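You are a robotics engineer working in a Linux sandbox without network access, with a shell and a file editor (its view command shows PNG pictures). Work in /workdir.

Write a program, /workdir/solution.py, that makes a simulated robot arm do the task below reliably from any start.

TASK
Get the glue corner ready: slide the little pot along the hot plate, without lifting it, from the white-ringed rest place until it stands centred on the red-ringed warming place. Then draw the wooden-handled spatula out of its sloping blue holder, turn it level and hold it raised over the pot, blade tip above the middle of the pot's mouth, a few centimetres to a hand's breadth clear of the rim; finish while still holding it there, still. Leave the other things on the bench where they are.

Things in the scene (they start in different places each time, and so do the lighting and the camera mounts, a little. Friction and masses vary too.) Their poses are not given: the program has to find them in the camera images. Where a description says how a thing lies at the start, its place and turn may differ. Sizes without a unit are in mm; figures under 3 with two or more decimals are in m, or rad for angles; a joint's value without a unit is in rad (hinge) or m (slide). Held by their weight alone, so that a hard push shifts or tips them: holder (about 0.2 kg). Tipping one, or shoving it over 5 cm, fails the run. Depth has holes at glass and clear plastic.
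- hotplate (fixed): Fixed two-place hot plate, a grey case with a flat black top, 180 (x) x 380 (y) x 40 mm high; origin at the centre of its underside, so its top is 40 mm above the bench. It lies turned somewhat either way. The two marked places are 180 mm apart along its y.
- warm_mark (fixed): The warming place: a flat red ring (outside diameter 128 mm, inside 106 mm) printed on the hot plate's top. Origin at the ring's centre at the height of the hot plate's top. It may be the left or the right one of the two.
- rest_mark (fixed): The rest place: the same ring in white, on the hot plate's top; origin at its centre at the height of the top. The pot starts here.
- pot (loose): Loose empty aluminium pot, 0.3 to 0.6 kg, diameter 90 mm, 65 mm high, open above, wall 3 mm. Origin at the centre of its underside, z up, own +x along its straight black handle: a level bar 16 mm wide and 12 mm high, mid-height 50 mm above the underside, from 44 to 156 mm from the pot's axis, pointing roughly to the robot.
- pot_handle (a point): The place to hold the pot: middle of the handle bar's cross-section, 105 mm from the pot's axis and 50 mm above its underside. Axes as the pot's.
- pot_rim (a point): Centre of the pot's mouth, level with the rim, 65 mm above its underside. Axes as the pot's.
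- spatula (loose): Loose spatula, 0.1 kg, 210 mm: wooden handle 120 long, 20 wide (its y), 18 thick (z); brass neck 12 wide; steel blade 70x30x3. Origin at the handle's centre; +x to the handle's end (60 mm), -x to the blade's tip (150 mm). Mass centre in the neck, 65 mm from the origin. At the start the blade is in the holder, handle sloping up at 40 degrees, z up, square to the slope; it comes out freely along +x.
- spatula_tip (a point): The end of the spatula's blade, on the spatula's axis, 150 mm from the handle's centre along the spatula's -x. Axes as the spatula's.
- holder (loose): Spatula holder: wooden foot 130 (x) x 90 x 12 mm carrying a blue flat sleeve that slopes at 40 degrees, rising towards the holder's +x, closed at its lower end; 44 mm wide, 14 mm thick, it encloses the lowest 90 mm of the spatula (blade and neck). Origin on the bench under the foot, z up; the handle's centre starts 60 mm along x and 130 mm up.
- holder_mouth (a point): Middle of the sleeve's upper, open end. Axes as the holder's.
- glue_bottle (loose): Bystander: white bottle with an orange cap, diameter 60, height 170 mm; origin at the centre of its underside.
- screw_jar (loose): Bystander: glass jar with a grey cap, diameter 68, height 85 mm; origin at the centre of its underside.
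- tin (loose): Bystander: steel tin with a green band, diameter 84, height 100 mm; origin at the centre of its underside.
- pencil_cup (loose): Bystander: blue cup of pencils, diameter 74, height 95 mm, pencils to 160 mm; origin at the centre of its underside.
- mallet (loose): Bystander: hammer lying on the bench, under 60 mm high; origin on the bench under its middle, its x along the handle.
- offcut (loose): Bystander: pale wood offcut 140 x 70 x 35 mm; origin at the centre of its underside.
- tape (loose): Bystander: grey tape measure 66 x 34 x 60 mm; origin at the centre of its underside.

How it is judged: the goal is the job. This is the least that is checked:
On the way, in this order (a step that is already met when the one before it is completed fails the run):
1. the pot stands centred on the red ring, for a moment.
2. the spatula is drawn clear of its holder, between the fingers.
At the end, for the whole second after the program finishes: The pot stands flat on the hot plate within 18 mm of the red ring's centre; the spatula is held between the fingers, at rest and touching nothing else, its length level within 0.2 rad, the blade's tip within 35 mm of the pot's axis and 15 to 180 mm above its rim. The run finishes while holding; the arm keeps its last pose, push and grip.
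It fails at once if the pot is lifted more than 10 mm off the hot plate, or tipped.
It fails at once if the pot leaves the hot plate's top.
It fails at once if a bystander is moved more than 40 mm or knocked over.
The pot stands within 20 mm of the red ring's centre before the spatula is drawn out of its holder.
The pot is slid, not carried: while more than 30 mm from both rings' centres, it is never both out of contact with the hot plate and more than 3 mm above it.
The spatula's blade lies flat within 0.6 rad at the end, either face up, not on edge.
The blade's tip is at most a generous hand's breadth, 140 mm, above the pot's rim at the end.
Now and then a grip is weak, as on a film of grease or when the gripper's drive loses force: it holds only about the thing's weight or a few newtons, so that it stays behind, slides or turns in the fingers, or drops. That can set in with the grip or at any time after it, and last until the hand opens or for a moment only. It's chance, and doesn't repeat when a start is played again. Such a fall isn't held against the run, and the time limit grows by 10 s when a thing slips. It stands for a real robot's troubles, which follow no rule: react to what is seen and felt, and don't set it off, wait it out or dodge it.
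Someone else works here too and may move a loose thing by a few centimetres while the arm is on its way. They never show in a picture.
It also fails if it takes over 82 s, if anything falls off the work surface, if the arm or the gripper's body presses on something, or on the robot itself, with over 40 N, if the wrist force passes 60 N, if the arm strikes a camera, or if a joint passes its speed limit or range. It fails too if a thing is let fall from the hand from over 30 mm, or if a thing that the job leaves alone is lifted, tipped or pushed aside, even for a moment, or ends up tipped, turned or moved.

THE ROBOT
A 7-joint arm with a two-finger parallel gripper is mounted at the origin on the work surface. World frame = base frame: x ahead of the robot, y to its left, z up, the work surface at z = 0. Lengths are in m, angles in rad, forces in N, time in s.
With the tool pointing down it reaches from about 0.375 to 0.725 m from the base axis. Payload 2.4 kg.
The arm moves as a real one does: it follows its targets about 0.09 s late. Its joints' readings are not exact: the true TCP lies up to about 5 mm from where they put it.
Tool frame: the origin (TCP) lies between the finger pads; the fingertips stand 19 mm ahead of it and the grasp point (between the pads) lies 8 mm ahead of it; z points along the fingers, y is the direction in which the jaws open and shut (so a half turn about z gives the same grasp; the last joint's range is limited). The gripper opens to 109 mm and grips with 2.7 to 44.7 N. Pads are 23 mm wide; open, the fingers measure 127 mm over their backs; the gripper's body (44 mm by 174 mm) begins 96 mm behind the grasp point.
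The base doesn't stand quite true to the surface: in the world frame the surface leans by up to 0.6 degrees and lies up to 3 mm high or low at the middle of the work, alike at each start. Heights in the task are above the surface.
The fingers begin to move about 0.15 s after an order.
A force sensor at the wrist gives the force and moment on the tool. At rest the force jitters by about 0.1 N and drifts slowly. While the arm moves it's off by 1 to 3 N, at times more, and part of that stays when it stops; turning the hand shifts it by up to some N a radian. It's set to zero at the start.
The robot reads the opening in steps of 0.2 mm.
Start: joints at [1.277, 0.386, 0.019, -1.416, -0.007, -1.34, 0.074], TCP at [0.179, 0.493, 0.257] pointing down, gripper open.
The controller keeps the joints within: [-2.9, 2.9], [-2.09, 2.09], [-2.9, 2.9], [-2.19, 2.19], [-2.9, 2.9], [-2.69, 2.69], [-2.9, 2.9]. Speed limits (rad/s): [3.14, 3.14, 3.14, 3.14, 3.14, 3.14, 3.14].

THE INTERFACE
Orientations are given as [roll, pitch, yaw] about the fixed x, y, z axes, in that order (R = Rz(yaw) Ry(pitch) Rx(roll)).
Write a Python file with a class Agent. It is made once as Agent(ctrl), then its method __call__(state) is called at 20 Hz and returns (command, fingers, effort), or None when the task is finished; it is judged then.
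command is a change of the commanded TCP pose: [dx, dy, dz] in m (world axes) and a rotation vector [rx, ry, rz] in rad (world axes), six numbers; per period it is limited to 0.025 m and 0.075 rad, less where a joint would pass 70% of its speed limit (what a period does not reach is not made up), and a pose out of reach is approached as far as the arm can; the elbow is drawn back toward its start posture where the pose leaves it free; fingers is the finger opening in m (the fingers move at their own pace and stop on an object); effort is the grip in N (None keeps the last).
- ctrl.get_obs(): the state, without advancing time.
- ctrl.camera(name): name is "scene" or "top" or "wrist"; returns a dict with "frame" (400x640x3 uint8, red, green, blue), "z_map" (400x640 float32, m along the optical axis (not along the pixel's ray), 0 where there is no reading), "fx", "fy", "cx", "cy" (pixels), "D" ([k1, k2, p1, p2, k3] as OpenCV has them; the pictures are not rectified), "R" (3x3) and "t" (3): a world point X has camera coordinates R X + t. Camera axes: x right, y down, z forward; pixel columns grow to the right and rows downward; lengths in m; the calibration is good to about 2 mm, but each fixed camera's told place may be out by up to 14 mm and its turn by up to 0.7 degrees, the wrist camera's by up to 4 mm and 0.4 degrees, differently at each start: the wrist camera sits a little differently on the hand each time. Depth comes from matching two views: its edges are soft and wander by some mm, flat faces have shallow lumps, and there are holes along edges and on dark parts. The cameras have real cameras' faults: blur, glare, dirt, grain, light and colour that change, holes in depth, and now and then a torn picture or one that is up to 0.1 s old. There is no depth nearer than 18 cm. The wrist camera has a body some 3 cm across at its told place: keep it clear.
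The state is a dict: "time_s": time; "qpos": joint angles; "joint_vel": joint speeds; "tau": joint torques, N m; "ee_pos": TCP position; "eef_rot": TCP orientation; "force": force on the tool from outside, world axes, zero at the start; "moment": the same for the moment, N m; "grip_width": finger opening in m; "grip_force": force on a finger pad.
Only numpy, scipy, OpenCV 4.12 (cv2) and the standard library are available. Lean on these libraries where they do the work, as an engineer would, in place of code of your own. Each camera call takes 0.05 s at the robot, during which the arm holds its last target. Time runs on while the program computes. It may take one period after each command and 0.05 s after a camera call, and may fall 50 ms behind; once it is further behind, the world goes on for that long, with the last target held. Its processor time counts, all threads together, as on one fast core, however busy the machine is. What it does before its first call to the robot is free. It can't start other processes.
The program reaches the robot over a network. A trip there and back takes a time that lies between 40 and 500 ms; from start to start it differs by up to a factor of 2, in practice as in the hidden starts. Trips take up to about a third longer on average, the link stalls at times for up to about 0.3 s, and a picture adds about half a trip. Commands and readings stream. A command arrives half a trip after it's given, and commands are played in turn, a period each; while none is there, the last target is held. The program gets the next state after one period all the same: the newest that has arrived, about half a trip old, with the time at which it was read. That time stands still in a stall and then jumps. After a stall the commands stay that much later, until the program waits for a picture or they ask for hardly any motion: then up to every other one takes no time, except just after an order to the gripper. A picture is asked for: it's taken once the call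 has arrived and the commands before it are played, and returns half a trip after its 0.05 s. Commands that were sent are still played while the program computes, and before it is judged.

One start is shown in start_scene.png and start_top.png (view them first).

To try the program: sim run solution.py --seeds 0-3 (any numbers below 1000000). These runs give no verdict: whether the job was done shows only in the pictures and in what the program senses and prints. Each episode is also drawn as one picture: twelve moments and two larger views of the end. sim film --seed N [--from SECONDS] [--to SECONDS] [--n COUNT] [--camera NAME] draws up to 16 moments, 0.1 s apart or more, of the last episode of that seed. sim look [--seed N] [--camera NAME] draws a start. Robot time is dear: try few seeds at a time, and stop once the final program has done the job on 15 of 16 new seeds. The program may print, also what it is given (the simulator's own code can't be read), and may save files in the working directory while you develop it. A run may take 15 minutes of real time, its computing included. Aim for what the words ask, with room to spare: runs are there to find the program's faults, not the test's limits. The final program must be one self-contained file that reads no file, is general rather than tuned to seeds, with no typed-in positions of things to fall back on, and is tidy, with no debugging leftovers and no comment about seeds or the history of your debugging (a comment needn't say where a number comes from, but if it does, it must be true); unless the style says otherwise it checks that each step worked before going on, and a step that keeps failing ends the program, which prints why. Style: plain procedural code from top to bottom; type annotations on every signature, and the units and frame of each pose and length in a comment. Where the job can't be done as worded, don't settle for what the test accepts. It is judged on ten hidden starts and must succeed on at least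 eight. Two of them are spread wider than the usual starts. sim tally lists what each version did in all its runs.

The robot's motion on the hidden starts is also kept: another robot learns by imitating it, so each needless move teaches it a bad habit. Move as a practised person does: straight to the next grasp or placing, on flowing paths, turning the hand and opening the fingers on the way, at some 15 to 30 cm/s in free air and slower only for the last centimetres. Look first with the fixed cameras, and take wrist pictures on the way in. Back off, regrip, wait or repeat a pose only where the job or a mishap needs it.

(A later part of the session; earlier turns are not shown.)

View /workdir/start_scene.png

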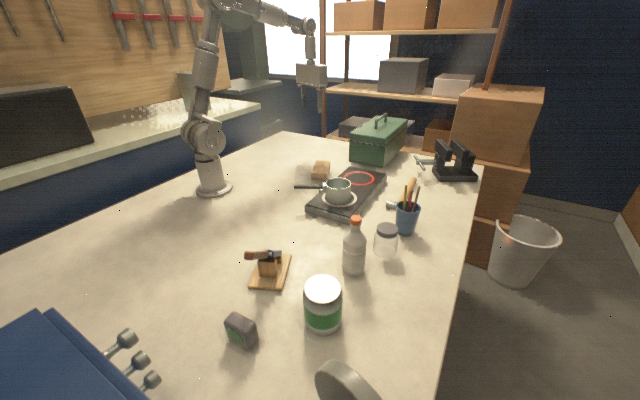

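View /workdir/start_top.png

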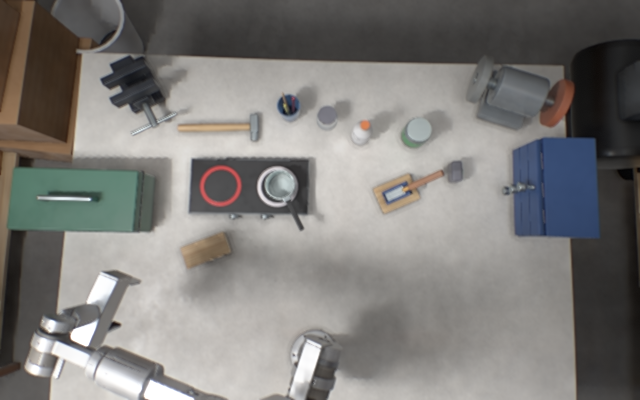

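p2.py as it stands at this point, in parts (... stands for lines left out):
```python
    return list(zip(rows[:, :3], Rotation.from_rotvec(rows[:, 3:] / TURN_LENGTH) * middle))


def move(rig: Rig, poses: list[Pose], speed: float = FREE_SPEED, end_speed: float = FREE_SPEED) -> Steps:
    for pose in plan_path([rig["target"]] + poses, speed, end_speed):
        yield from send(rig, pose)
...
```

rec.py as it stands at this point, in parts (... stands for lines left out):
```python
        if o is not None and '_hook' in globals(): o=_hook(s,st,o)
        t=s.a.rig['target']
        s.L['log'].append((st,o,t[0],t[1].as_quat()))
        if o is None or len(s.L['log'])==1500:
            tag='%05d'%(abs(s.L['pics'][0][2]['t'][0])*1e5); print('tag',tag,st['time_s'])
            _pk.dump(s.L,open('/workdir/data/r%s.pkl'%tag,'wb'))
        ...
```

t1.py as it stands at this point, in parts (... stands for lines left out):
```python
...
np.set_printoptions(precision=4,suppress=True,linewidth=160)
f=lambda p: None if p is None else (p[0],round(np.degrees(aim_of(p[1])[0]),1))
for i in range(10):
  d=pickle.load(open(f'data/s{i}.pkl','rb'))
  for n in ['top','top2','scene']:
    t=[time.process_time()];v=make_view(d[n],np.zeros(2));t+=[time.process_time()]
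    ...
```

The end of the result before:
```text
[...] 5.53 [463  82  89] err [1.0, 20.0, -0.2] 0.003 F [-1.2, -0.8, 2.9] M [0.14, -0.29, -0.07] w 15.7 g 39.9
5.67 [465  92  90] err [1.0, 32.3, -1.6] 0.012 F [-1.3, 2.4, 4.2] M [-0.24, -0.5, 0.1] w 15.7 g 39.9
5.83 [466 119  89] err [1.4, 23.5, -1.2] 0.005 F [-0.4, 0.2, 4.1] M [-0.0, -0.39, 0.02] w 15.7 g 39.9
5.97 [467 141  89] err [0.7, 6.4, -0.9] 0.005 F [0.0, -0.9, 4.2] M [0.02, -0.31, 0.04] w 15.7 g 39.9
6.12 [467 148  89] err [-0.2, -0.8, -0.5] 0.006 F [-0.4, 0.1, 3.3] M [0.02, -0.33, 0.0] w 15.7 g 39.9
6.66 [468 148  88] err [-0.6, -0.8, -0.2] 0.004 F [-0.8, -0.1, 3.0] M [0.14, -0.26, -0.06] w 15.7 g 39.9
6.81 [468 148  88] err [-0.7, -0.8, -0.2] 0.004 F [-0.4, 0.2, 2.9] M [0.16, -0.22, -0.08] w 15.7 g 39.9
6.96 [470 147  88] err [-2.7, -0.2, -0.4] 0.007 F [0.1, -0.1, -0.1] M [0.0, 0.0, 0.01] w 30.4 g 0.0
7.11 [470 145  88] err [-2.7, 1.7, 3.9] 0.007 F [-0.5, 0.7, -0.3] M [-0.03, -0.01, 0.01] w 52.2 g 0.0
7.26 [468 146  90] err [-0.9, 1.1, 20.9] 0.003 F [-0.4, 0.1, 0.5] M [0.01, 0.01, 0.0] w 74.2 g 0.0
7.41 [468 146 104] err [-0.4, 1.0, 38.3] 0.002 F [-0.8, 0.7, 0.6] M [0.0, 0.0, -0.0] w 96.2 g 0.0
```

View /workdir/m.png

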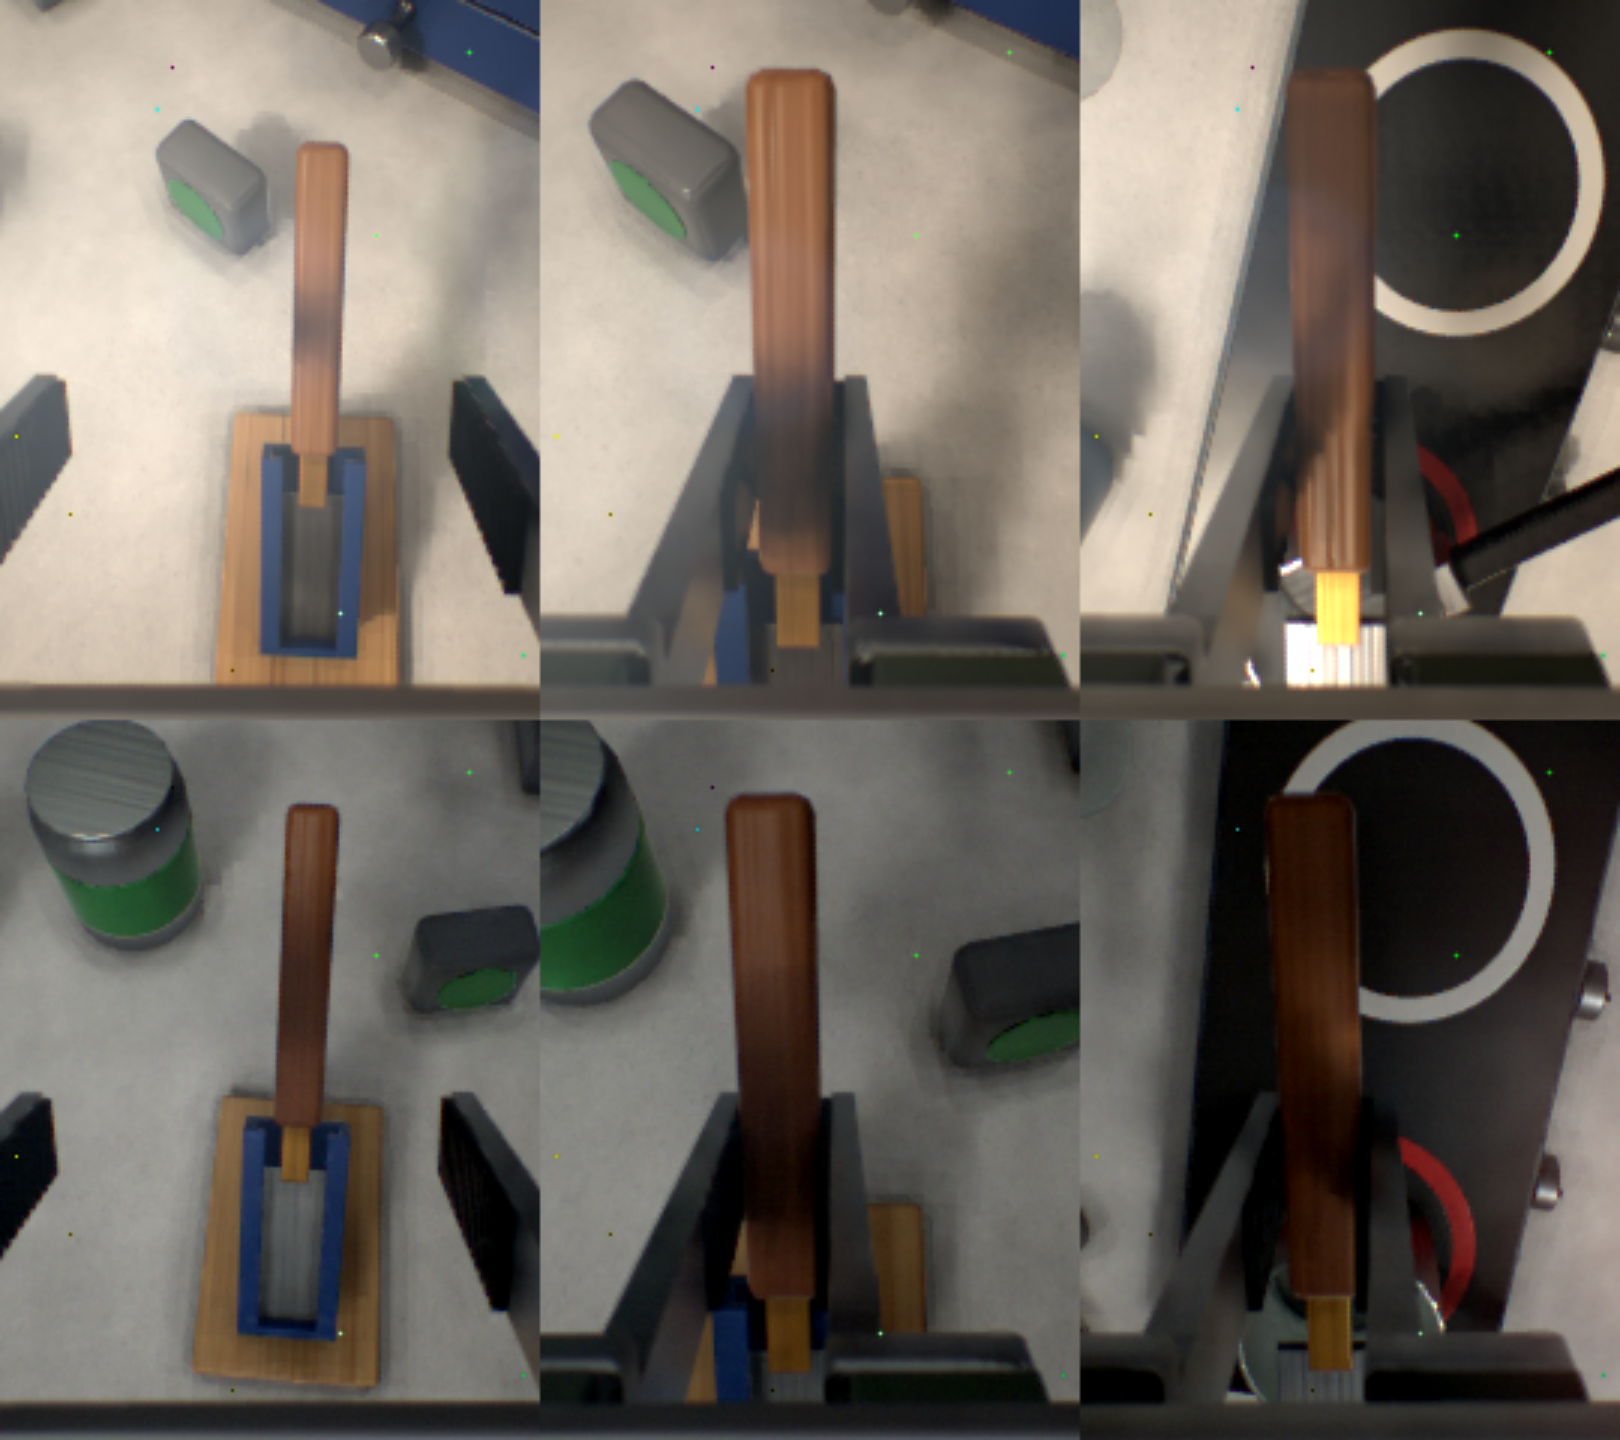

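```bash
cd /workdir; python3 - <<'E'
s=open('p1.py').read()
s=s.replace('''as its third coordinate.
"""''','''as its third coordinate.
"Hand frame" is the tool frame turned half round about x: its origin is the TCP, x points
to the wrist camera's side, y across the jaws and z back along the fingers. A "grasp" is
the hand's pose in the frame of the thing it holds.
"""''')
s=s.replace("from functools import lru_cache\n","from functools import lru_cache\nfrom itertools import product\n")
s=s.replace("import least_squares","import least_squares, minimize").replace("Any, Callable, ","Any, ")
s=s.replace('''TIP = 0.150''','''BAR_WIDTH = 0.016  # of the pot's handle
HANDLE_WIDTH = 0.020  # of the spatula's handle
TIP = 0.150''')
s=s.replace('''UP = np.array([0.0, 0.0, 1.0])
''','''# The robot.
PERIOD = 0.05  # s
SHOULDER = np.array([0.0, 0.0, 0.226])  # m, world
WRIST = np.array([0.0, 0.0, 0.320])  # m, hand frame
EASY_SPAN = (0.44, 0.78)  # m from shoulder to wrist, with the elbow clear of its limits
BODY_EDGE = 0.52  # y / z, wrist camera frame: the gripper's body hides what lies beyond
WIDE_OPEN = 0.109  # m
FIRM_GRIP = 40.0  # N
PIVOT_GRIP = 8.0  # N, lets the spatula turn in the fingers as it is laid down

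# The motion.
FREE_SPEED = 0.28  # m/s
WORK_SPEED = 0.15  # m/s, sliding and drawing
NEAR_SPEED = 0.08  # m/s, over the last centimetres before a grasp
ACCELERATION = 0.7  # m/s^2
TURN_LENGTH = 0.25  # m of path that a radian of turning counts for
CRUISE_HEIGHT = 0.24  # m, world z of the TCP, above the tallest bystander
LOOK_OFFSET = np.array([-0.01, 0.0, 0.10])  # m, hand frame, from a grasp to its wrist picture
POT_HOLD = np.array([0.098, 0.0, 0.054])  # m, the TCP in the pot's frame
SPATULA_HOLD = np.array([-0.034, 0.0, 0.003])  # m, the TCP in the spatula's frame
DRAW = 0.108  # m along the spatula that takes its tip clear of the sleeve
HOVER = 0.080  # m, the blade's tip above the rim at the end
CENTRED = 0.008  # m, the pot's axis from the ring's centre
TRIES = 4

UP = np.array([0.0, 0.0, 1.0])
''')
s=s.replace('''def localise(''','''def shifted(pose: Pose, offset: Any) -> Pose:
    """The pose moved by offset (m, in its own frame)."""
    return pose[0] + pose[1].apply(offset), pose[1]


def level_gap(one: Array, other: Array) -> float:
    """Horizontal distance (m) between two points (m, world)."""
    return float(np.hypot(*(one - other)[:2]))


def localise(''')
# seated_pose goes before its user; a spatula may sit part of the way out
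i=s.index('def seated_pose'); sp=s[i:]; s=s[:i].rstrip()+'\n'
s=s.replace('def find_seated_spatula',sp+'\n\ndef find_seated_spatula')
s=s.replace('''    points = points[np.hypot(*(points[:, :2] - guess[:2]).T) < 0.14]
    points = thin_out(points[box_distance(localise(points, seated_pose(guess)), boxes) < 0.008], 700)
    fit = least_squares(lambda p: box_distance(localise(points, seated_pose(p)), boxes), guess,''','''    points = points[np.hypot(*(points[:, :2] - guess[:2]).T) < 0.14]
    skin = thin_out(points[box_distance(localise(points, seated_pose(guess)), boxes) < 0.008], 500)
    fit = least_squares(lambda p: box_distance(localise(skin, seated_pose(p)), boxes), guess,''')
s=s.replace('''    origin, frame = seated_pose(fit.x)
''','''    # After a slip the spatula may stand part of the way out of the sleeve.
    local = localise(points, seated_pose(fit.x))
    on_axis = local[np.hypot(local[:, 1], local[:, 2] - 0.006) < 0.012, 0]
    proud = np.percentile(np.r_[on_axis, 0.0], 99.5) - HANDLE_BOX[1][0]  # m
    origin, frame = shifted(seated_pose(fit.x), [proud if proud > 0.012 else 0.0, 0.0, 0.0])
''')
s=s.replace("    if len(places) == 0:\n        return None\n","    if len(places) == 0:\n        return None\n")
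s=s.replace('"seen": seen,','"seen": seen, "shape": shot["z_map"].shape,')
s+='''

def wood_tones(view: View) -> tuple[Array, Array]:
    """Each pixel's warmth (0 grey, 1 saturated) and hue (0 red, 1 yellow), the bench being grey."""
    bench = view["colours"][thin_out(view["seen"][np.abs(view["points"][:, 2]) < 0.008], 2000)]
    white = np.median(bench, axis=0) + 1.0 if len(bench) else np.ones(3)
    red, green, blue = (view["colours"] * (white.mean() / white).astype(np.float32)).T
    return (red - blue) / (red + 8.0), (green - blue) / np.maximum(red - blue, 1.0)


def find_fallen_spatula(view: View, near: Array, radius: float) -> Optional[Pose]:
    """Pose (m, world) of a spatula lying loose within radius (m) of near (m, world)."""
    warmth, hue = wood_tones(view)
    wood = ((warmth > 0.25) & (hue > 0.12) & (hue < 0.43)).reshape(view["shape"])
    labels = ndimage.label(ndimage.binary_opening(wood))[0].ravel()[view["seen"]]
    brass = view["points"][((warmth > 0.3) & (hue > 0.45) & (hue < 1.1))[view["seen"]]]
    found = []
    for label in np.flatnonzero(np.bincount(labels)[1:] > 40) + 1:
        skin = view["points"][labels == label]
        core = skin
        for _ in range(3):
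            middle = core.mean(axis=0)
            axis = np.linalg.svd(core - middle, full_matrices=False)[2][0]
            stray = np.linalg.norm(np.cross(skin - middle, axis), axis=1)
            core = skin[stray <= np.percentile(stray, 80)]
        ends = np.percentile((core - middle) @ axis, [1, 99])
        if not 0.09 < ends[1] - ends[0] < 0.145 or np.percentile(stray, 80) > 0.015:
            continue
        crest = middle + axis * ends.mean()  # m, bench frame, on the handle's upper face
        ways = [shifted((crest, aimed(np.arctan2(way[1], way[0]), np.arcsin(way[2]))), -0.007 * UP)
                for way in (axis, -axis)]
        origin, frame = max(ways, key=lambda way: neck_evidence(localise(brass, way)))
        if level_gap(origin, near) < radius and 0.0 < origin[2] < 0.17:
            found.append((to_world(view, origin), frame))
    return min(found, key=lambda pose: level_gap(pose[0], near), default=None)


def neck_evidence(brass: Array) -> int:
    """How many more brass-coloured points (m, spatula frame) lie on the neck than beside it."""
    across = np.abs(brass[(np.abs(brass[:, 0] - NECK_BOX[0][0]) < 0.012) & (np.abs(brass[:, 2]) < 0.015), 1])
    return int(np.sum(across < 0.010) - np.sum((across > 0.012) & (across < 0.022)))


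def outline_match(values: Array, shot: dict[str, Any], hand: Pose, marks: Array) -> float:
    """Overlap (0 to 1) of the marked pixels with the handle and neck, if held as values says.

    values is the TCP's x, y, z (m, spatula frame) and the hand's rise (rad) in that frame;
    hand is the hand's pose (m, world) when the picture was taken.
    """
    origin, frame = compose(hand, invert((values[:3], aimed(0.0, values[3]))))
    signs = np.array(list(product((-1.0, 1.0), repeat=3)))
    drawn = np.zeros_like(marks)
    for centre, half in (HANDLE_BOX, NECK_BOX):
        corners = (origin + frame.apply(centre + signs * (half - 0.001))) @ shot["R"].T + shot["t"]
        pixels = (corners[:, :2] / np.maximum(corners[:, 2:], 0.02) * [shot["fx"], shot["fy"]]
                  + [shot["cx"], shot["cy"]])
        cv2.fillConvexPoly(drawn, cv2.convexHull(np.rint(pixels * 16).astype(np.int32)), 1, shift=4)
    return cv2.countNonZero(drawn & marks) / max(cv2.countNonZero(drawn | marks), 1)


def find_grasp(shot: dict[str, Any], hand: Pose, expected: Pose) -> Optional[Pose]:
    """The grasp (m, spatula frame) that a wrist picture taken at hand (m, world) shows."""
    view = make_view(shot, np.zeros(2))
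    warmth, hue = wood_tones(view)
    # A held thing is too near to give depth, or else lies between the jaws.
    depth = shot["z_map"].ravel()
    jaws = hand[1].apply([0.0, 1.0, 0.0])
    aside = (view["eye"] - hand[0]) @ jaws + view["rays"] @ jaws * np.where(depth > 0, depth, 0.12)
    marks = (warmth > 0.25) & (hue > 0.1) & (hue < 1.1) & (np.abs(aside) < 0.022) & (depth < 0.23)
    marks = marks.reshape(view["shape"])[:int(shot["cy"] + BODY_EDGE * shot["fy"])].astype(np.uint8)
    prior = np.r_[expected[0], aim_of(expected[1])[1]]

    def misfit(values: Array) -> float:
        """Low for a grasp (m, rad; spatula frame) that fits the picture and has changed little."""
        change = np.abs(values - prior) @ [0.3, 0.0, 2.0, 0.05]
        return change - outline_match(values, shot, hand, marks)

    def refine(start: Array) -> Array:
        """The best grasp near start (m, rad; spatula frame)."""
        simplex = np.vstack([start, start + np.diag([0.005, 0.003, 0.004, -0.08])])
        return minimize(misfit, start, method="Nelder-Mead",
                        options={"initial_simplex": simplex, "maxfev": 90}).x

    best = refine(prior)
    if misfit(best) > -0.75:
        coarse = [np.array([x, 0.0, prior[2], rise])
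                  for x in np.arange(-0.05, 0.07, 0.012) for rise in np.arange(-1.5, 0.4, 0.15)]
        best = min([best] + [refine(start) for start in sorted(coarse, key=misfit)[:3]], key=misfit)
    if outline_match(best, shot, hand, marks) < 0.4:
        return None
    return best[:3] * [1.0, 0.0, 1.0], aimed(0.0, np.clip(best[3], -1.55, 1.55))


# ---------------------------------------------------------------- choosing poses

def strain(hand: Pose) -> float:
    """How far (m) a hand pose (m, world) lies outside the arm's easy reach."""
    wrist = shifted(hand, WRIST)[0]
    span = np.linalg.norm(wrist - SHOULDER)
    twist = abs(aim_of(hand[1])[0] - np.arctan2(wrist[1], wrist[0]))  # rad, about the last joint
    return max(EASY_SPAN[0] - span, span - EASY_SPAN[1], 0.0) + 0.1 * max(twist - 2.4, 0.0)


def choose_grasp(stations: list[Pose], hold: Array, rise: float) -> Pose:
    """Grasp at hold (m, thing's frame), leaning as near to rise (rad) as keeps the thing
    within easy reach at all its stations (m, world)."""
    grasps = [(hold, aimed(0.0, rise + change))
              for change in sorted(np.linspace(-0.4, 0.4, 9), key=abs)]
    return min(grasps, key=lambda grasp: max(strain(compose(at, grasp)) for at in stations))


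def choose_fallen_grasp(view: View, spatula: Pose) -> tuple[Pose, float]:
    """Grasp (m, spatula frame) and opening (m) that fit beside a fallen spatula (m, world)."""
    points = view["points"] + to_world(view, spatula[0]) - spatula[0]  # m, world
    points = points[np.hypot(*(points[:, :2] - spatula[0][:2]).T) < 0.12]
    options = []
    for along, opening in product((SPATULA_HOLD[0], -0.015, 0.005, 0.025), (0.056, 0.040)):
        grasp = choose_grasp([spatula], np.array([along, 0.0, 0.011]), -aim_of(spatula[1])[1] / 2)
        x, y, z = localise(points, compose(spatula, grasp)).T
        blocked = (np.abs(x) < 0.016) & (np.abs(np.abs(y) - opening / 2 - 0.004) < 0.009) & (z > -0.014)
        options.append((int(blocked.sum()) // 10, grasp, opening))
    return min(options, key=lambda option: option[0])[1:]


def clearance_map(rig: Rig, height: float) -> Array:
    """Each cell's distance (m) from the things that stand taller than height (m) on the bench."""
    tall = ndimage.binary_opening(rig["heights"] > height, np.ones((2, 2)))
    return ndimage.distance_transform_edt(~tall) * CELL


def choose_display(rig: Rig, pot: Array, grasp: Pose) -> Pose:
    """Level spatula pose (m, world) with its tip over the pot (m, world), in easy reach,
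    clear of tall things and a short way from where the hand is."""
    room = clearance_map(rig, 0.135)
    place, turn = rig["target"]
    options = []
    for yaw in np.radians(np.arange(-150.0, 151.0, 10.0)):
        spatula = (pot + UP * (RIM_HEIGHT - PLATE_TOP + HOVER) + TIP * heading(yaw), aimed(yaw, 0.0))
        hand = compose(spatula, grasp)
        line = pot[:2] + np.linspace(0.04, 0.21, 9)[:, None] * heading(yaw)[:2]
        cost = (np.linalg.norm(hand[0] - place) + 0.08 * abs(yaw - aim_of(turn)[0])
                + 20 * strain(hand) + 10 * max(0.08 - room[cell_of(line)].min(), 0.0))
        options.append((cost, spatula))
    return min(options, key=lambda option: option[0])[1]


def choose_resting_place(rig: Rig) -> Pose:
    """Pose (m, world) for the spatula's tip on a clear, reachable piece of bench nearby."""
    room = clearance_map(rig, 0.018)
    place, turn = rig["target"]
    holds = np.argwhere(np.isfinite(rig["heights"]))[::7] * CELL + MAP_ORIGIN  # m, world
    holds = holds[np.abs(np.hypot(*holds.T) - 0.54) < 0.11]
    options = []
    for yaw in np.radians(np.arange(-90.0, 91.0, 15.0)):
        line = holds[:, None] + np.linspace(-0.15, 0.10, 9)[:, None] * heading(yaw)[:2]
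        cost = (np.hypot(*(holds - place[:2]).T) + 0.08 * abs(yaw - aim_of(turn)[0])
                + 20 * np.maximum(0.11 - room[cell_of(line)].min(axis=1), 0.0))
        options.append((cost.min(), (np.r_[holds[cost.argmin()], 0.0] - 0.12 * heading(yaw), aimed(yaw, 0.0))))
    return min(options, key=lambda option: option[0])[1]


# ---------------------------------------------------------------- moving

def measured_pose(state: dict[str, Any]) -> Pose:
    """The hand's pose (m, world) in a reading."""
    tool = Rotation.from_euler("xyz", state["eef_rot"])
    return np.array(state["ee_pos"]), tool * Rotation.from_euler("x", np.pi)


def round_corners(knots: Array, blend: float) -> Array:
    """Dense path along knots (m) whose corners are cut by up to blend (m)."""
    u = np.linspace(0.0, 1.0, 30)[:, None]
    pieces = [knots[:1]]
    for before, corner, after in zip(knots, knots[1:], knots[2:]):
        start, end = (corner + leg * min(0.5, blend / (np.linalg.norm(leg) + 1e-9))
                      for leg in (before - corner, after - corner))
        pieces.append((1 - u) ** 2 * start + 2 * u * (1 - u) * corner + u ** 2 * end)
    path = np.vstack(pieces + [knots[-1:]])
    run = np.r_[0.0, np.cumsum(np.linalg.norm(np.diff(path, axis=0), axis=1))]
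    even = np.linspace(0.0, run[-1], int(run[-1] / 0.002) + 5)
    return np.column_stack([np.interp(even, run, column) for column in path.T])


def plan_path(poses: list[Pose], speed: float, end_speed: float) -> list[Pose]:
    """One hand pose (m, world) per period along poses, jaws level; speeds in m/s."""
    knots = np.array([np.r_[place, np.array(aim_of(turn)) * TURN_LENGTH] for place, turn in poses])
    path = round_corners(knots, 0.12)
    steps = np.diff(path, axis=0)
    lengths = np.maximum(np.linalg.norm(steps[:, :3], axis=1), np.linalg.norm(steps[:, 3:], axis=1))
    run = np.r_[0.0, np.cumsum(lengths + 1e-9)]
    left = run[-1] - run
    pace = np.minimum(speed, np.sqrt(2 * ACCELERATION * np.minimum(run, left)))
    pace = np.minimum(pace, np.sqrt(end_speed ** 2 + 2 * ACCELERATION * np.maximum(left - 0.025, 0)))
    times = np.r_[0.0, np.cumsum(2 * np.diff(run) / (pace[1:] + pace[:-1]))]
    ticks = np.arange(0.0, times[-1] + 2 * PERIOD, PERIOD)
    rows = np.column_stack([np.interp(ticks, times, column) for column in path.T])
    rows = ndimage.uniform_filter1d(rows, 3, axis=0, mode="nearest")
    return [(row[:3], aimed(*row[3:] / TURN_LENGTH)) for row in rows]


def send(rig: Rig, pose: Pose) -> Steps:
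    """Make pose (m, world) the hand's target for one period."""
    place, turn = rig["target"]
    rig["target"] = pose
    yield np.r_[pose[0] - place, (pose[1] * turn.inv()).as_rotvec()], rig["opening"], rig["grip"]


def settle(rig: Rig) -> Steps:
    """Let the arm catch up with its target; where it cannot, go on from where it stands."""
    for count in range(12):
        yield from send(rig, rig["target"])
        place, turn = measured_pose(rig["state"])
        if (count >= 1 and np.linalg.norm(place - rig["target"][0]) < 0.006
                and (turn * rig["target"][1].inv()).magnitude() < 0.03):
            return
    rig["target"] = measured_pose(rig["state"])


def move(rig: Rig, poses: list[Pose], speed: float = FREE_SPEED, end_speed: float = FREE_SPEED,
         push: float = 15.0) -> Steps:
    """Flow along hand poses (m, world) at speed (m/s). Stops short and returns False if the
    force changes by more than push (N) or the closed fingers lose what they hold."""
    rest = np.array(rig["state"]["force"])
    for pose in plan_path([rig["target"]] + poses, speed, end_speed):
        yield from send(rig, pose)
        if rig["opening"] == 0.0 and rig["state"]["grip_width"] < 0.008:
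            return False
        if np.linalg.norm(rig["state"]["force"] - rest) > push:
            place, turn = rig["target"]
            for back in np.linspace(place, rig["state"]["ee_pos"], 4)[1:]:
                yield from send(rig, (back, turn))
            return False
    return True


def arc_to(rig: Rig, goal: Pose) -> list[Pose]:
    """Hand poses (m, world) leading to goal, over the things on the bench if it is far."""
    start = rig["target"]
    gap = level_gap(start[0], goal[0])
    if gap < 0.12:
        return [goal]
    ends = np.array([np.r_[place, aim_of(turn)] for place, turn in (start, goal)])
    rows = [ends[0] + (ends[1] - ends[0]) * share for share in (0.06 / gap, 1 - 0.06 / gap)]
    return [(np.r_[row[:2], max(row[2], CRUISE_HEIGHT)], aimed(*row[3:])) for row in rows] + [goal]


def travel(rig: Rig, goal: Pose) -> Steps:
    """Take the empty hand to goal (m, world), opening it on the way."""
    rig["opening"] = WIDE_OPEN
    if not (yield from move(rig, arc_to(rig, goal))):
        place, turn = rig["target"]
        if not (yield from move(rig, [(place + 0.08 * UP, turn), (goal[0] + 0.08 * UP, goal[1]), goal])):
            raise RuntimeError("something blocks the arm's way")
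    yield from settle(rig)


def descend(rig: Rig, hand: Pose, opening: float) -> Steps:
    """Bring the fingers, at opening (m), along their length to hand (m, world); False on a touch."""
    rig["opening"] = opening
    return (yield from move(rig, [shifted(hand, 0.06 * UP), hand], end_speed=NEAR_SPEED, push=7.0))


def holds(rig: Rig, width: float) -> bool:
    """Whether the fingers press firmly on something of the given width (m)."""
    state = rig["state"]
    return abs(state["grip_width"] - width) < 0.003 and state["grip_force"] > 0.5 * FIRM_GRIP


def close_on(rig: Rig, width: float) -> Steps:
    """Close the fingers; returns whether they hold something of the given width (m)."""
    rig["opening"], rig["grip"] = 0.0, FIRM_GRIP
    for _ in range(28):
        yield from send(rig, rig["target"])
        if holds(rig, width) or rig["state"]["grip_width"] < 0.008:
            break
    return holds(rig, width)


def let_go(rig: Rig, opening: float) -> Steps:
    """Open the fingers to opening (m) and withdraw to where the wrist camera sees the thing."""
    rig["opening"], rig["grip"] = opening, FIRM_GRIP
    for _ in range(20):
        yield from send(rig, rig["target"])
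        if rig["state"]["grip_width"] > 0.026:
            break
    yield from move(rig, [shifted(rig["target"], LOOK_OFFSET)])
    yield from settle(rig)


# ---------------------------------------------------------------- the job

def look(rig: Rig, camera: str) -> View:
    """Take a picture; the top camera's is corrected by its offset from the wrist camera."""
    return make_view(rig["ctrl"].camera(camera), rig["top_shift"] if camera == "top" else np.zeros(2))


def survey(rig: Rig) -> tuple[Array, Pose, Pose]:
    """The red ring's centre, the pot and the spatula (m, world) from the fixed cameras."""
    ring = pot = spatula = None
    for camera in ("top", "top", "scene") * 2:
        view = look(rig, camera)
        if camera == "top":
            rig["heights"] = np.where(view["heights"] < 0.22, view["heights"], np.nan)
        ring = find_ring(view, None) if ring is None else ring
        if ring is not None:
            pot = pot or find_pot(view, ring, 0.28)
        spatula = spatula or find_seated_spatula(view, None)
        if pot and spatula:
            return ring, pot, spatula
    missing = "red ring" if ring is None else "spatula" if pot else "pot"
    raise RuntimeError(f"the fixed cameras do not show the {missing}")


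def inspect_pot(rig: Rig, ring: Array) -> Steps:
    """The ring's centre and the pot's pose (m, world) from the wrist camera."""
    for attempt in range(TRIES):
        view = look(rig, "wrist")
        seen = find_ring(view, ring)
        ring = ring if seen is None else seen
        pot = find_pot(view, ring, 0.28)
        if pot and (seen is not None or attempt > 0):
            return to_world(view, np.r_[ring[:2], PLATE_TOP]), pot
        if attempt > 0:
            yield from travel(rig, shifted(rig["target"], [-0.02, 0.0, 0.05]))
    raise RuntimeError("the wrist camera does not show the pot")


def slide_pot(rig: Rig, start: Pose, end: Pose) -> Steps:
    """Take the pot's handle with the hand at start and slide it to end (m, world)."""
    if not (yield from descend(rig, start, 0.08)):
        return
    yield from settle(rig)
    rest = rig["state"]["force"][2]
    if not (yield from close_on(rig, BAR_WIDTH)):
        print("The grip on the pot's handle is not firm.")
        return
    sink = 0.0  # m, world z: keeps the pot's weight on the plate and off the fingers
    for place, turn in plan_path([rig["target"], end], WORK_SPEED, WORK_SPEED):
        borne = rest - rig["state"]["force"][2]  # N
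        sink = np.clip(sink + 0.00007 * (borne - 0.5), -0.003, 0.003)
        yield from send(rig, (place - sink * UP, turn))
        if not holds(rig, BAR_WIDTH):
            print("The pot's handle slipped.")
            break
    yield from settle(rig)


def centre_pot(rig: Rig, ring: Array, pot: Pose) -> Steps:
    """Slide the pot until it is seen on the ring's centre; returns both (m, world)."""
    grasp = choose_grasp([pot, (ring, pot[1])], POT_HOLD, 0.0, np.pi)
    yield from travel(rig, shifted(compose(pot, grasp), LOOK_OFFSET))
    ring, pot = yield from inspect_pot(rig, ring)
    for _ in range(TRIES):
        if level_gap(pot[0], ring) < CENTRED:
            break
        grasp = choose_grasp([pot, (ring, pot[1])], POT_HOLD, 0.0, np.pi)
        yield from slide_pot(rig, compose(pot, grasp), compose((ring, pot[1]), grasp))
        yield from let_go(rig, WIDE_OPEN)
        ring, pot = yield from inspect_pot(rig, ring)
    print(f"The pot stands {1000 * level_gap(pot[0], ring):.0f} mm from the red ring's centre.")
    if level_gap(pot[0], ring) >= CENTRED:
        raise RuntimeError("the pot could not be centred on the red ring")
    return ring, pot


def strayed_pot(rig: Rig, ring: Array) -> Optional[Pose]:
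    """The pot's pose (m, world) if two top pictures show it off the ring (m, world).

    Also lines the top camera up on the ring and adds what it sees to the height map.
    """
    pot = None
    for _ in range(2):
        view = look(rig, "top")
        rig["heights"] = np.fmax(rig["heights"], np.where(view["heights"] < 0.18, view["heights"], np.nan))
        seen, pot = find_ring(view, ring), find_pot(view, ring, 0.12)
        if seen is None or pot is None:
            return None
        rig["top_shift"] = rig["top_shift"] + (ring - seen)[:2]
        if level_gap(pot[0], seen) < 0.014:
            return None
    return pot


def search_spatula(rig: Rig, near: Array) -> Steps:
    """Rise over near (m, world) and find the lost spatula; returns its pose (m, world)."""
    yaw = np.arctan2(near[1], near[0])
    place = heading(yaw) * np.clip(np.hypot(*near[:2]) - 0.06, 0.40, 0.62) + 0.30 * UP
    rig["opening"] = WIDE_OPEN
    yield from travel(rig, (place, aimed(np.clip(aim_of(rig["target"][1])[0], yaw - 0.6, yaw + 0.6), 0.0)))
    for camera in ("wrist", "top", "scene") * 2:
        view = look(rig, camera)
        spatula = find_seated_spatula(view, None) or find_fallen_spatula(view, near, 0.5)
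        if spatula:
            return spatula
    raise RuntimeError("no camera shows the spatula")


def approach_spatula(rig: Rig, spatula: Pose) -> Steps:
    """Come over the spatula (m, world) and measure it with the wrist camera.

    Returns its pose (m, world), whether it is in the holder, and the view.
    """
    for _ in range(TRIES):
        grasp = choose_grasp([spatula], SPATULA_HOLD, -aim_of(spatula[1])[1] / 2)
        yield from travel(rig, shifted(compose(spatula, grasp), LOOK_OFFSET))
        for _ in range(2):
            view = look(rig, "wrist")
            seated = find_seated_spatula(view, spatula[0])
            seen = seated or find_fallen_spatula(view, spatula[0], 0.12)
            if seated or (seen and seen[0][2] < 0.11):
                break
        if seen is None:
            spatula = yield from search_spatula(rig, spatula[0])
        elif level_gap(seen[0], spatula[0]) > 0.06 or (seen[1] * spatula[1].inv()).magnitude() > 0.5:
            spatula = seen
        else:
            sloping = abs(aim_of(seen[1])[1] - SLOPE) < 0.15 and seen[0][2] > 0.11
            return seen, sloping, view
    raise RuntimeError("the wrist camera does not find the spatula where it is expected")


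def check_grasp(rig: Rig, grasp: Pose) -> Steps:
    """Look at the held spatula. Returns the grasp (m, spatula frame), None if it cannot be
    seen in the hand, and whether it has slipped from the grasp given."""
    yield from settle(rig)
    seen = None
    for _ in range(2):
        if rig["state"]["grip_width"] < 0.008:
            return None, True
        shot = rig["ctrl"].camera("wrist")
        seen = find_grasp(shot, measured_pose(rig["ctrl"].get_obs()), grasp)
        if seen and abs(seen[0][0] - grasp[0][0]) < 0.010 and (seen[1] * grasp[1].inv()).magnitude() < 0.10:
            return grasp, False
        yield from send(rig, rig["target"])
    return seen, True


def take_spatula(rig: Rig, spatula: Pose, seated: bool, view: View) -> Steps:
    """Draw the spatula (m, world) from its holder, or lift it from where it fell.

    Returns the grasp (m, spatula frame), or None with the hand open if that failed.
    """
    if seated:
        clear = shifted(spatula, [DRAW, 0.0, 0.0])
        grasp, opening = choose_grasp([spatula, clear], SPATULA_HOLD, -SLOPE / 2), 0.08
    else:
        clear = (np.r_[spatula[0][:2], max(spatula[0][2] + 0.10, 0.18)], spatula[1])
        grasp, opening = choose_fallen_grasp(view, spatula)
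    arrived = yield from descend(rig, compose(spatula, grasp), opening)
    near_enough = np.linalg.norm(rig["target"][0] - compose(spatula, grasp)[0]) < 0.008
    if not ((arrived or near_enough) and (yield from close_on(rig, HANDLE_WIDTH))):
        print("The grip on the spatula is not firm.")
        yield from let_go(rig, opening)
        return None
    yield from move(rig, [compose(clear, grasp)], WORK_SPEED)
    for _ in range(TRIES):
        seen, slipped = yield from check_grasp(rig, grasp)
        if not slipped:
            return grasp
        print("The spatula slipped as it was taken.")
        if seen is None:
            break
        lag = seen[0][0] - grasp[0][0]  # m that the spatula stayed behind
        if seated and lag > 0.005:
            place, turn = rig["target"]
            yield from move(rig, [(place + spatula[1].apply([lag, 0.0, 0.0]), turn)], WORK_SPEED)
        grasp = seen
        if not usable(grasp):
            break
    yield from lay_down(rig, grasp)
    return None


def usable(grasp: Pose) -> bool:
    """Whether a grasp (m, spatula frame) is well on the handle and can hold the spatula level."""
    return grasp[0][0] < 0.04 and -0.8 < aim_of(grasp[1])[1] < 0.5


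def lay_down(rig: Rig, grasp: Pose) -> Steps:
    """Lay a spatula that hangs in the fingers at grasp (m, spatula frame) on clear bench,
    tip first, and let it go. Does nothing if the fingers are empty."""
    if rig["state"]["grip_width"] < 0.008:
        return
    tip, frame = choose_resting_place(rig)
    yaw = aim_of(frame)[0]
    length = TIP + grasp[0][0]  # m from the TCP to the tip
    droop = np.clip(-aim_of(grasp[1])[1], 0.3, 1.5)  # rad
    low = np.arcsin(0.026 / length)  # rad, with the fingertips just above the bench
    swing = [(tip + aimed(yaw, rise).apply([length, 0.0, 0.0]), frame) for rise in np.linspace(droop, low, 5)]
    place, turn = rig["target"]
    height = max(place[2], 0.19 + length * np.sin(droop))  # m, world z
    over = [(np.r_[place[:2], height], turn), (np.r_[swing[0][0][:2], height], frame)]
    if (yield from move(rig, over + swing[:1], end_speed=NEAR_SPEED)):
        rig["grip"] = PIVOT_GRIP
    if rig["state"]["grip_width"] > 0.008:
        rig["grip"] = PIVOT_GRIP
        yield from move(rig, swing[1:], WORK_SPEED, NEAR_SPEED, push=25.0)
        yield from let_go(rig, WIDE_OPEN)


def display_spatula(rig: Rig, pot: Array, grasp: Pose) -> Steps:
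    """Carry the spatula, held at grasp (m, spatula frame), level over the pot (m, world).

    Returns whether it is seen to be held there; if not, the hand is left empty.
    """
    for _ in range(2):
        goal = compose(choose_display(rig, pot, grasp), grasp)
        path = [(place, aimed(aim_of(turn)[0], aim_of(goal[1])[1])) for place, turn in arc_to(rig, goal)]
        arrived = yield from move(rig, path)
        seen, slipped = yield from check_grasp(rig, grasp)
        yield from send(rig, rig["target"])
        if arrived and not slipped and holds(rig, HANDLE_WIDTH):
            return True
        print("The spatula slipped on its way to the pot.")
        grasp = seen or grasp
        if not (seen and usable(grasp) and holds(rig, HANDLE_WIDTH)):
            break
    yield from lay_down(rig, grasp)
    return False


def job(rig: Rig) -> Steps:
    """The whole task; all poses are in m, world."""
    rig["target"] = measured_pose(rig["state"])
    far_ring, pot, spatula = survey(rig)
    ring, pot = yield from centre_pot(rig, far_ring, pot)
    spatula = (spatula[0] + ring - far_ring, spatula[1])  # the fixed camera's offset
    for attempt in range(TRIES):
        if attempt > 0 and rig["opening"] == 0.0:
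            spatula = yield from search_spatula(rig, rig["state"]["ee_pos"])
        spatula, seated, view = yield from approach_spatula(rig, spatula)
        strayed = strayed_pot(rig, ring)
        if strayed:
            print("The pot has been moved off the ring.")
            ring, pot = yield from centre_pot(rig, ring, strayed)
            continue
        grasp = yield from take_spatula(rig, spatula, seated, view)
        if grasp and (yield from display_spatula(rig, pot[0], grasp)):
            print("The spatula is held level over the pot.")
            return
    raise RuntimeError("the spatula could not be held over the pot")


class Agent:
    """Plays the job's orders to the robot, one per period."""

    def __init__(self, ctrl: Any) -> None:
        self.rig: Rig = {
            "ctrl": ctrl,
            "state": None,  # the newest reading
            "target": None,  # the hand's commanded pose, m, world
            "opening": WIDE_OPEN,  # m, commanded
            "grip": FIRM_GRIP,  # N, commanded
            "heights": None,  # map of the things' heights, m above the bench
        }
        self.steps = job(self.rig)

    def __call__(self, state: dict[str, Any]) -> Optional[Order]:
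        self.rig["state"] = state
        try:
            return next(self.steps, None)
        except RuntimeError as reason:
            print(f"Stopped: {reason}.")
            return None
'''
# pot grasp faces the other way
s=s.replace('''hold: Array, rise: float) -> Pose:
    """Grasp at hold (m, thing's frame), leaning as near to rise (rad) as keeps the thing
    within easy reach at all its stations (m, world)."""
    grasps = [(hold, aimed(0.0, rise + change))''','''hold: Array, rise: float, yaw: float = 0.0) -> Pose:
    """Grasp at hold (m) and yaw (rad) in a thing's frame, leaning as near to rise (rad) as
    keeps the thing within easy reach at all its stations (m, world)."""
    grasps = [(hold, aimed(yaw, rise + change))''')
# no separate top-camera shift
s=s.replace('''def make_view(shot: dict[str, Any], shift: Array) -> View:
    """Turn a picture into points and a height map; shift (m, world x, y) corrects the camera."""''','''def make_view(shot: dict[str, Any]) -> View:
    """Turn a picture into points and a height map."""''').replace('''shot["t"] + [*shift, 0.0])''','''shot["t"])''').replace("make_view(shot, np.zeros(2))","make_view(shot)")
s=s.replace('''    """Take a picture; the top camera's is corrected by its offset from the wrist camera."""
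    return make_view(rig["ctrl"].camera(camera), rig["top_shift"] if camera == "top" else np.zeros(2))''','''    """Take a picture; the top camera's also adds to the map of the things on the bench."""
    view = make_view(rig["ctrl"].camera(camera))
    if camera == "top":
        below_arm = np.where(view["heights"] < 0.19, view["heights"], np.nan)  # m above the bench
        rig["heights"] = np.fmax(rig["heights"], below_arm)
    return view''')
s=s.replace('''        if camera == "top":
            rig["heights"] = np.where(view["heights"] < 0.22, view["heights"], np.nan)
''','').replace('"heights": None,','"heights": np.full(MAP_SHAPE, np.nan),')
a=s.index('def strayed_pot');b=s.index('def search_spatula')
s=s[:a]+'''def strayed_pot(rig: Rig, ring: Array) -> Optional[Pose]:
    """The pot's pose (m, world) if two top pictures show it off the ring (m, world)."""
    for _ in range(2):
        view = look(rig, "top")
        seen, pot = find_ring(view, ring), find_pot(view, ring, 0.12)
        if seen is None or pot is None or level_gap(pot[0], seen) < 0.014:
            return None
    return pot[0] + ring - seen, pot[1]


'''+s[b:]
a=s.index('def take_spatula');b=s.index('class Agent')
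s=s[:a]+'''def usable(rig: Rig, grasp: Pose) -> bool:
    """Whether a grasp (m, spatula frame) is firm, well on the handle and can hold it level."""
    return holds(rig, HANDLE_WIDTH) and grasp[0][0] < 0.04 and -0.8 < aim_of(grasp[1])[1] < 0.6


def take_spatula(rig: Rig, spatula: Pose, seated: bool, view: View) -> Steps:
    """Draw the spatula (m, world) from its holder, or lift it from where it fell.

    Returns the grasp (m, spatula frame), or None if the spatula was left where it is.
    """
    if seated:
        clear = shifted(spatula, [DRAW, 0.0, 0.0])
        grasp, opening = choose_grasp([spatula, clear], SPATULA_HOLD, -SLOPE / 2), 0.08
    else:
        clear = (np.r_[spatula[0][:2], max(spatula[0][2] + 0.10, 0.18)], spatula[1])
        grasp, opening = choose_fallen_grasp(view, spatula)
    hand = compose(spatula, grasp)
    yield from descend(rig, hand, opening)
    if np.linalg.norm(rig["target"][0] - hand[0]) > 0.008 or not (yield from close_on(rig, HANDLE_WIDTH)):
        print("The grip on the spatula is not firm.")
        yield from let_go(rig, opening)
        return None
    yield from move(rig, [compose(clear, grasp)], WORK_SPEED)
    seen, _ = yield from check_grasp(rig, grasp)
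    lag = seen[0][0] - grasp[0][0]  # m that the spatula stayed behind in the sleeve
    if seated and lag > 0.005:
        place, turn = rig["target"]
        yield from move(rig, [(place + spatula[1].apply([lag, 0.0, 0.0]), turn)], WORK_SPEED)
        seen, _ = yield from check_grasp(rig, seen)
    return seen


def display_spatula(rig: Rig, pot: Array, grasp: Pose) -> Steps:
    """Carry the spatula level over the pot (m, world), making up once for a slip.

    Returns whether it is seen to be held there, and the latest grasp (m, spatula frame).
    """
    for _ in range(2):
        if not usable(rig, grasp):
            break
        goal = compose(choose_display(rig, pot, grasp), grasp)
        rise = aim_of(goal[1])[1]
        arrived = yield from move(rig, [(place, aimed(aim_of(turn)[0], rise))
                                        for place, turn in arc_to(rig, goal)])
        grasp, slipped = yield from check_grasp(rig, grasp)
        if arrived and not slipped and usable(rig, grasp):
            return True, grasp
    return False, grasp


def lay_down(rig: Rig, grasp: Pose) -> Steps:
    """Lay the spatula, hanging at grasp (m, spatula frame), tip first on clear bench.

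    Returns its pose there (m, world), or None if it fell on the way.
    """
    tip, frame = choose_resting_place(rig)
    length = TIP + grasp[0][0]  # m from the TCP to the tip
    droop = np.clip(-aim_of(grasp[1])[1], 0.3, 1.5)  # rad
    low = np.arcsin(0.026 / length)  # rad, with the fingertips just above the bench
    swing = [(tip + aimed(aim_of(frame)[0], rise).apply([length, 0.0, 0.0]), frame)
             for rise in np.linspace(droop, low, 5)]
    place, turn = rig["target"]
    height = max(place[2], 0.19 + length * np.sin(droop))  # m, world z
    over = [(np.r_[place[:2], height], turn), (np.r_[swing[0][0][:2], height], frame)]
    yield from move(rig, over + swing[:1], end_speed=NEAR_SPEED)
    if empty(rig):
        return None
    rig["grip"] = PIVOT_GRIP
    yield from move(rig, swing[1:], WORK_SPEED, NEAR_SPEED, push=25.0)
    yield from let_go(rig, WIDE_OPEN)
    return shifted((tip, frame), [TIP, 0.0, 0.01])


def job(rig: Rig) -> Steps:
    """The whole task; poses are in m, world."""
    rig["target"] = measured_pose(rig["state"])
    far_ring, pot, spatula = survey(rig)
    ring, pot = yield from centre_pot(rig, far_ring, pot)
    spatula = (spatula[0] + ring - far_ring, spatula[1])  # takes out the fixed camera's offset
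    for _ in range(TRIES):
        spatula = spatula or (yield from search_spatula(rig, rig["state"]["ee_pos"]))
        spatula, seated, view = yield from approach_spatula(rig, spatula)
        strayed = strayed_pot(rig, ring)
        if strayed:
            print("The pot has been moved off the ring.")
            ring, pot = yield from centre_pot(rig, ring, strayed)
            continue
        grasp = yield from take_spatula(rig, spatula, seated, view)
        if grasp is None:
            continue
        done, grasp = yield from display_spatula(rig, pot[0], grasp)
        if done:
            print("The spatula is held level over the pot.")
            return
        print("The spatula was lost." if empty(rig) else "The spatula needs a new grip.")
        spatula = None if empty(rig) else (yield from lay_down(rig, grasp))
    raise RuntimeError("the spatula could not be held over the pot")


'''+s[b:]
a=s.index('def check_grasp');b=s.index('def usable')
s=s[:a]+'''def check_grasp(rig: Rig, grasp: Pose) -> Steps:
    """Look at the held spatula; returns the grasp (m, spatula frame) and whether it slipped."""
    yield from settle(rig)
    for _ in range(2):
        if empty(rig):
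            return grasp, True
        shot = rig["ctrl"].camera("wrist")
        seen = find_grasp(shot, measured_pose(rig["ctrl"].get_obs()), grasp)
        yield from send(rig, rig["target"])
        if (seen and abs(seen[0][0] - grasp[0][0]) < 0.010
                and (seen[1] * grasp[1].inv()).magnitude() < 0.10):
            return grasp, False
    print("The spatula has shifted in the fingers.")
    return seen or (grasp[0], aimed(0.0, -1.5)), True  # out of sight, it hangs straight down


'''+s[b:]
s=s.replace('''def move(rig''','''def empty(rig: Rig) -> bool:
    """Whether the fingers have closed on nothing."""
    return rig["opening"] == 0.0 and rig["state"]["grip_width"] < 0.008  # m


def move(rig''').replace('''        if rig["opening"] == 0.0 and rig["state"]["grip_width"] < 0.008:''','        if empty(rig):').replace('''or rig["state"]["grip_width"] < 0.008:''','or empty(rig):')
open('solution.py','w').write(s)

r=open('rec.py').read()
r=r.replace("        if o is None or len","""        if o is None:
            for n in ('top','scene'): s.a.rig['ctrl'].camera(n)
            Q=np.array([l[0]['qpos'] for l in s.L['log']]); print('q4',Q[:,3].min().round(2),Q[:,3].max().round(2),'q6',Q[:,5].max().round(2),'q7',np.abs(Q[:,6]).max().round(2),'pics',len(s.L['pics'])-2)
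        if o is None or len""")
r+='''
def _trace(name):
    f=globals()[name]
    def g(*a):
        r=f(*a)
        print(' ',name[5:],r if not isinstance(r,tuple) else '%s %.3f %.3f'%(r[0],*aim_of(r[1])))
        return r
    globals()[name]=g
for _n in ('find_ring','find_pot','find_seated_spatula','find_fallen_spatula','find_grasp'): _trace(_n)
'''
open('rec.py','w').write(r)
E
cat > t2.py <<'E'
from solution import *
import solution as S,pickle,time
np.set_printoptions(precision=4,suppress=True,linewidth=160)
om=S.outline_match;last=[0]
def o2(*a): last[0]=om(*a); return last[0]
S.outline_match=o2
for tag in ['03745','00272']:
  L=pickle.load(open(f'data/r{tag}.pkl','rb'))
  for i in (9,10):
    n,k,c=L['pics'][i]
    for e in [(np.array([-.025,0,.004]),aimed(0,0)),(np.array([-.034,0,.004]),aimed(0,-.35)),(np.array([-.025,0,.004]),aimed(0,.15))]:
      t=time.process_time();g=find_grasp(c,measured_pose(L['log'][k][0]),e);print(tag,i,g[0],aim_of(g[1])[1],last[0],time.process_time()-t)
  v=make_view(L['pics'][7][2])
  for g in (find_seated_spatula(v,None),find_fallen_spatula(v,np.array([.5,-.3,0]),1)): print(g and (g[0],aim_of(g[1])))
for i in range(10):
  d=pickle.load(open(f'data/s{i}.pkl','rb'))
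  for n in ['top','scene']:
    v=make_view(d[n]);g=find_fallen_spatula(v,np.array([.5,.3,0]),1);print(i,n,g and (g[0],np.array(aim_of(g[1]))))
E
OPENBLAS_NUM_THREADS=1 python3 t2.py
```

```text
03745 9 [-0.0221 -0.      0.0039] 0.0032015507518338266 0.8601711396343835 0.07081426199999996
03745 9 [-0.0226 -0.      0.0033] 0.02276563691335147 0.8669769245685476 0.028137202000000028
03745 9 [-0.0228 -0.      0.0034] 0.10640673185111216 0.8707231726283048 0.025562729999999978
03745 10 [-0.0233 -0.      0.0011] -0.05300393752448471 0.8682361875830643 0.02611208999999992
03745 10 [-0.0237 -0.      0.0002] -0.058242963971629404 0.8720379146919431 0.026187850000000013
03745 10 [-0.0242 -0.      0.0001] 0.05025157593076667 0.8575706531910912 0.026203180000000104
(array([ 0.6045, -0.31  ,  0.126 ]), (-0.29817654151592726, 0.6981317007977318))
(array([ 0.6026, -0.3095,  0.1271]), (-0.30755525827407837, 0.6926864385604858))
00272 9 [-0.0238  0.      0.0033] 0.046121191267071225 0.5891959798994975 0.07884174100000008
00272 9 [-0.0238  0.      0.0033] 0.046121191267071225 0.5891959798994975 0.07524739800000013
00272 9 [-0.0248  0.      0.004 ] 0.13026267885364598 0.5861486486486487 0.07532815699999995
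00272 10 [-0.0282  0.      0.0044] 0.24262261671332633 0.5397751837440553 0.07518067699999986
00272 10 [-0.0273  0.      0.0062] 0.1883359533179128 0.5399956169186938 0.07591714799999982
00272 10 [-0.0256  0.      0.0086] 0.15501629936681746 0.5442783850100379 0.07454921599999986
(array([ 0.4365, -0.3878,  0.1271]), (-1.0416926998574878, 0.6981317007977317))
None
0 top None
0 scene None
1 top None
1 scene None
2 top None
2 scene None
3 top (array([ 0.4858, -0.4012,  0.1304]), array([-1.1905,  0.6335]))
3 scene None
4 top (array([ 0.5847, -0.17  ,  0.1079]), array([0.2127, 0.7076]))
4 scene (array([ 0.5957, -0.181 ,  0.1394]), array([-2.8494, -0.6845]))
5 top (array([ 0.7461, -0.1472,  0.1243]), array([2.937 , 1.0482]))
5 scene None
6 top None
6 scene None
7 top (array([ 0.5787, -0.3985,  0.1217]), array([-0.9923,  0.6898]))
7 scene (array([ 0.5706, -0.3898,  0.1194]), array([-1.0212,  0.8347]))
8 top (array([ 0.5534, -0.167 ,  0.1246]), array([0.011 , 0.7086]))
8 scene (array([ 0.5669, -0.1693,  0.1203]), array([-3.0912, -0.7159]))
9 top None
9 scene None
```

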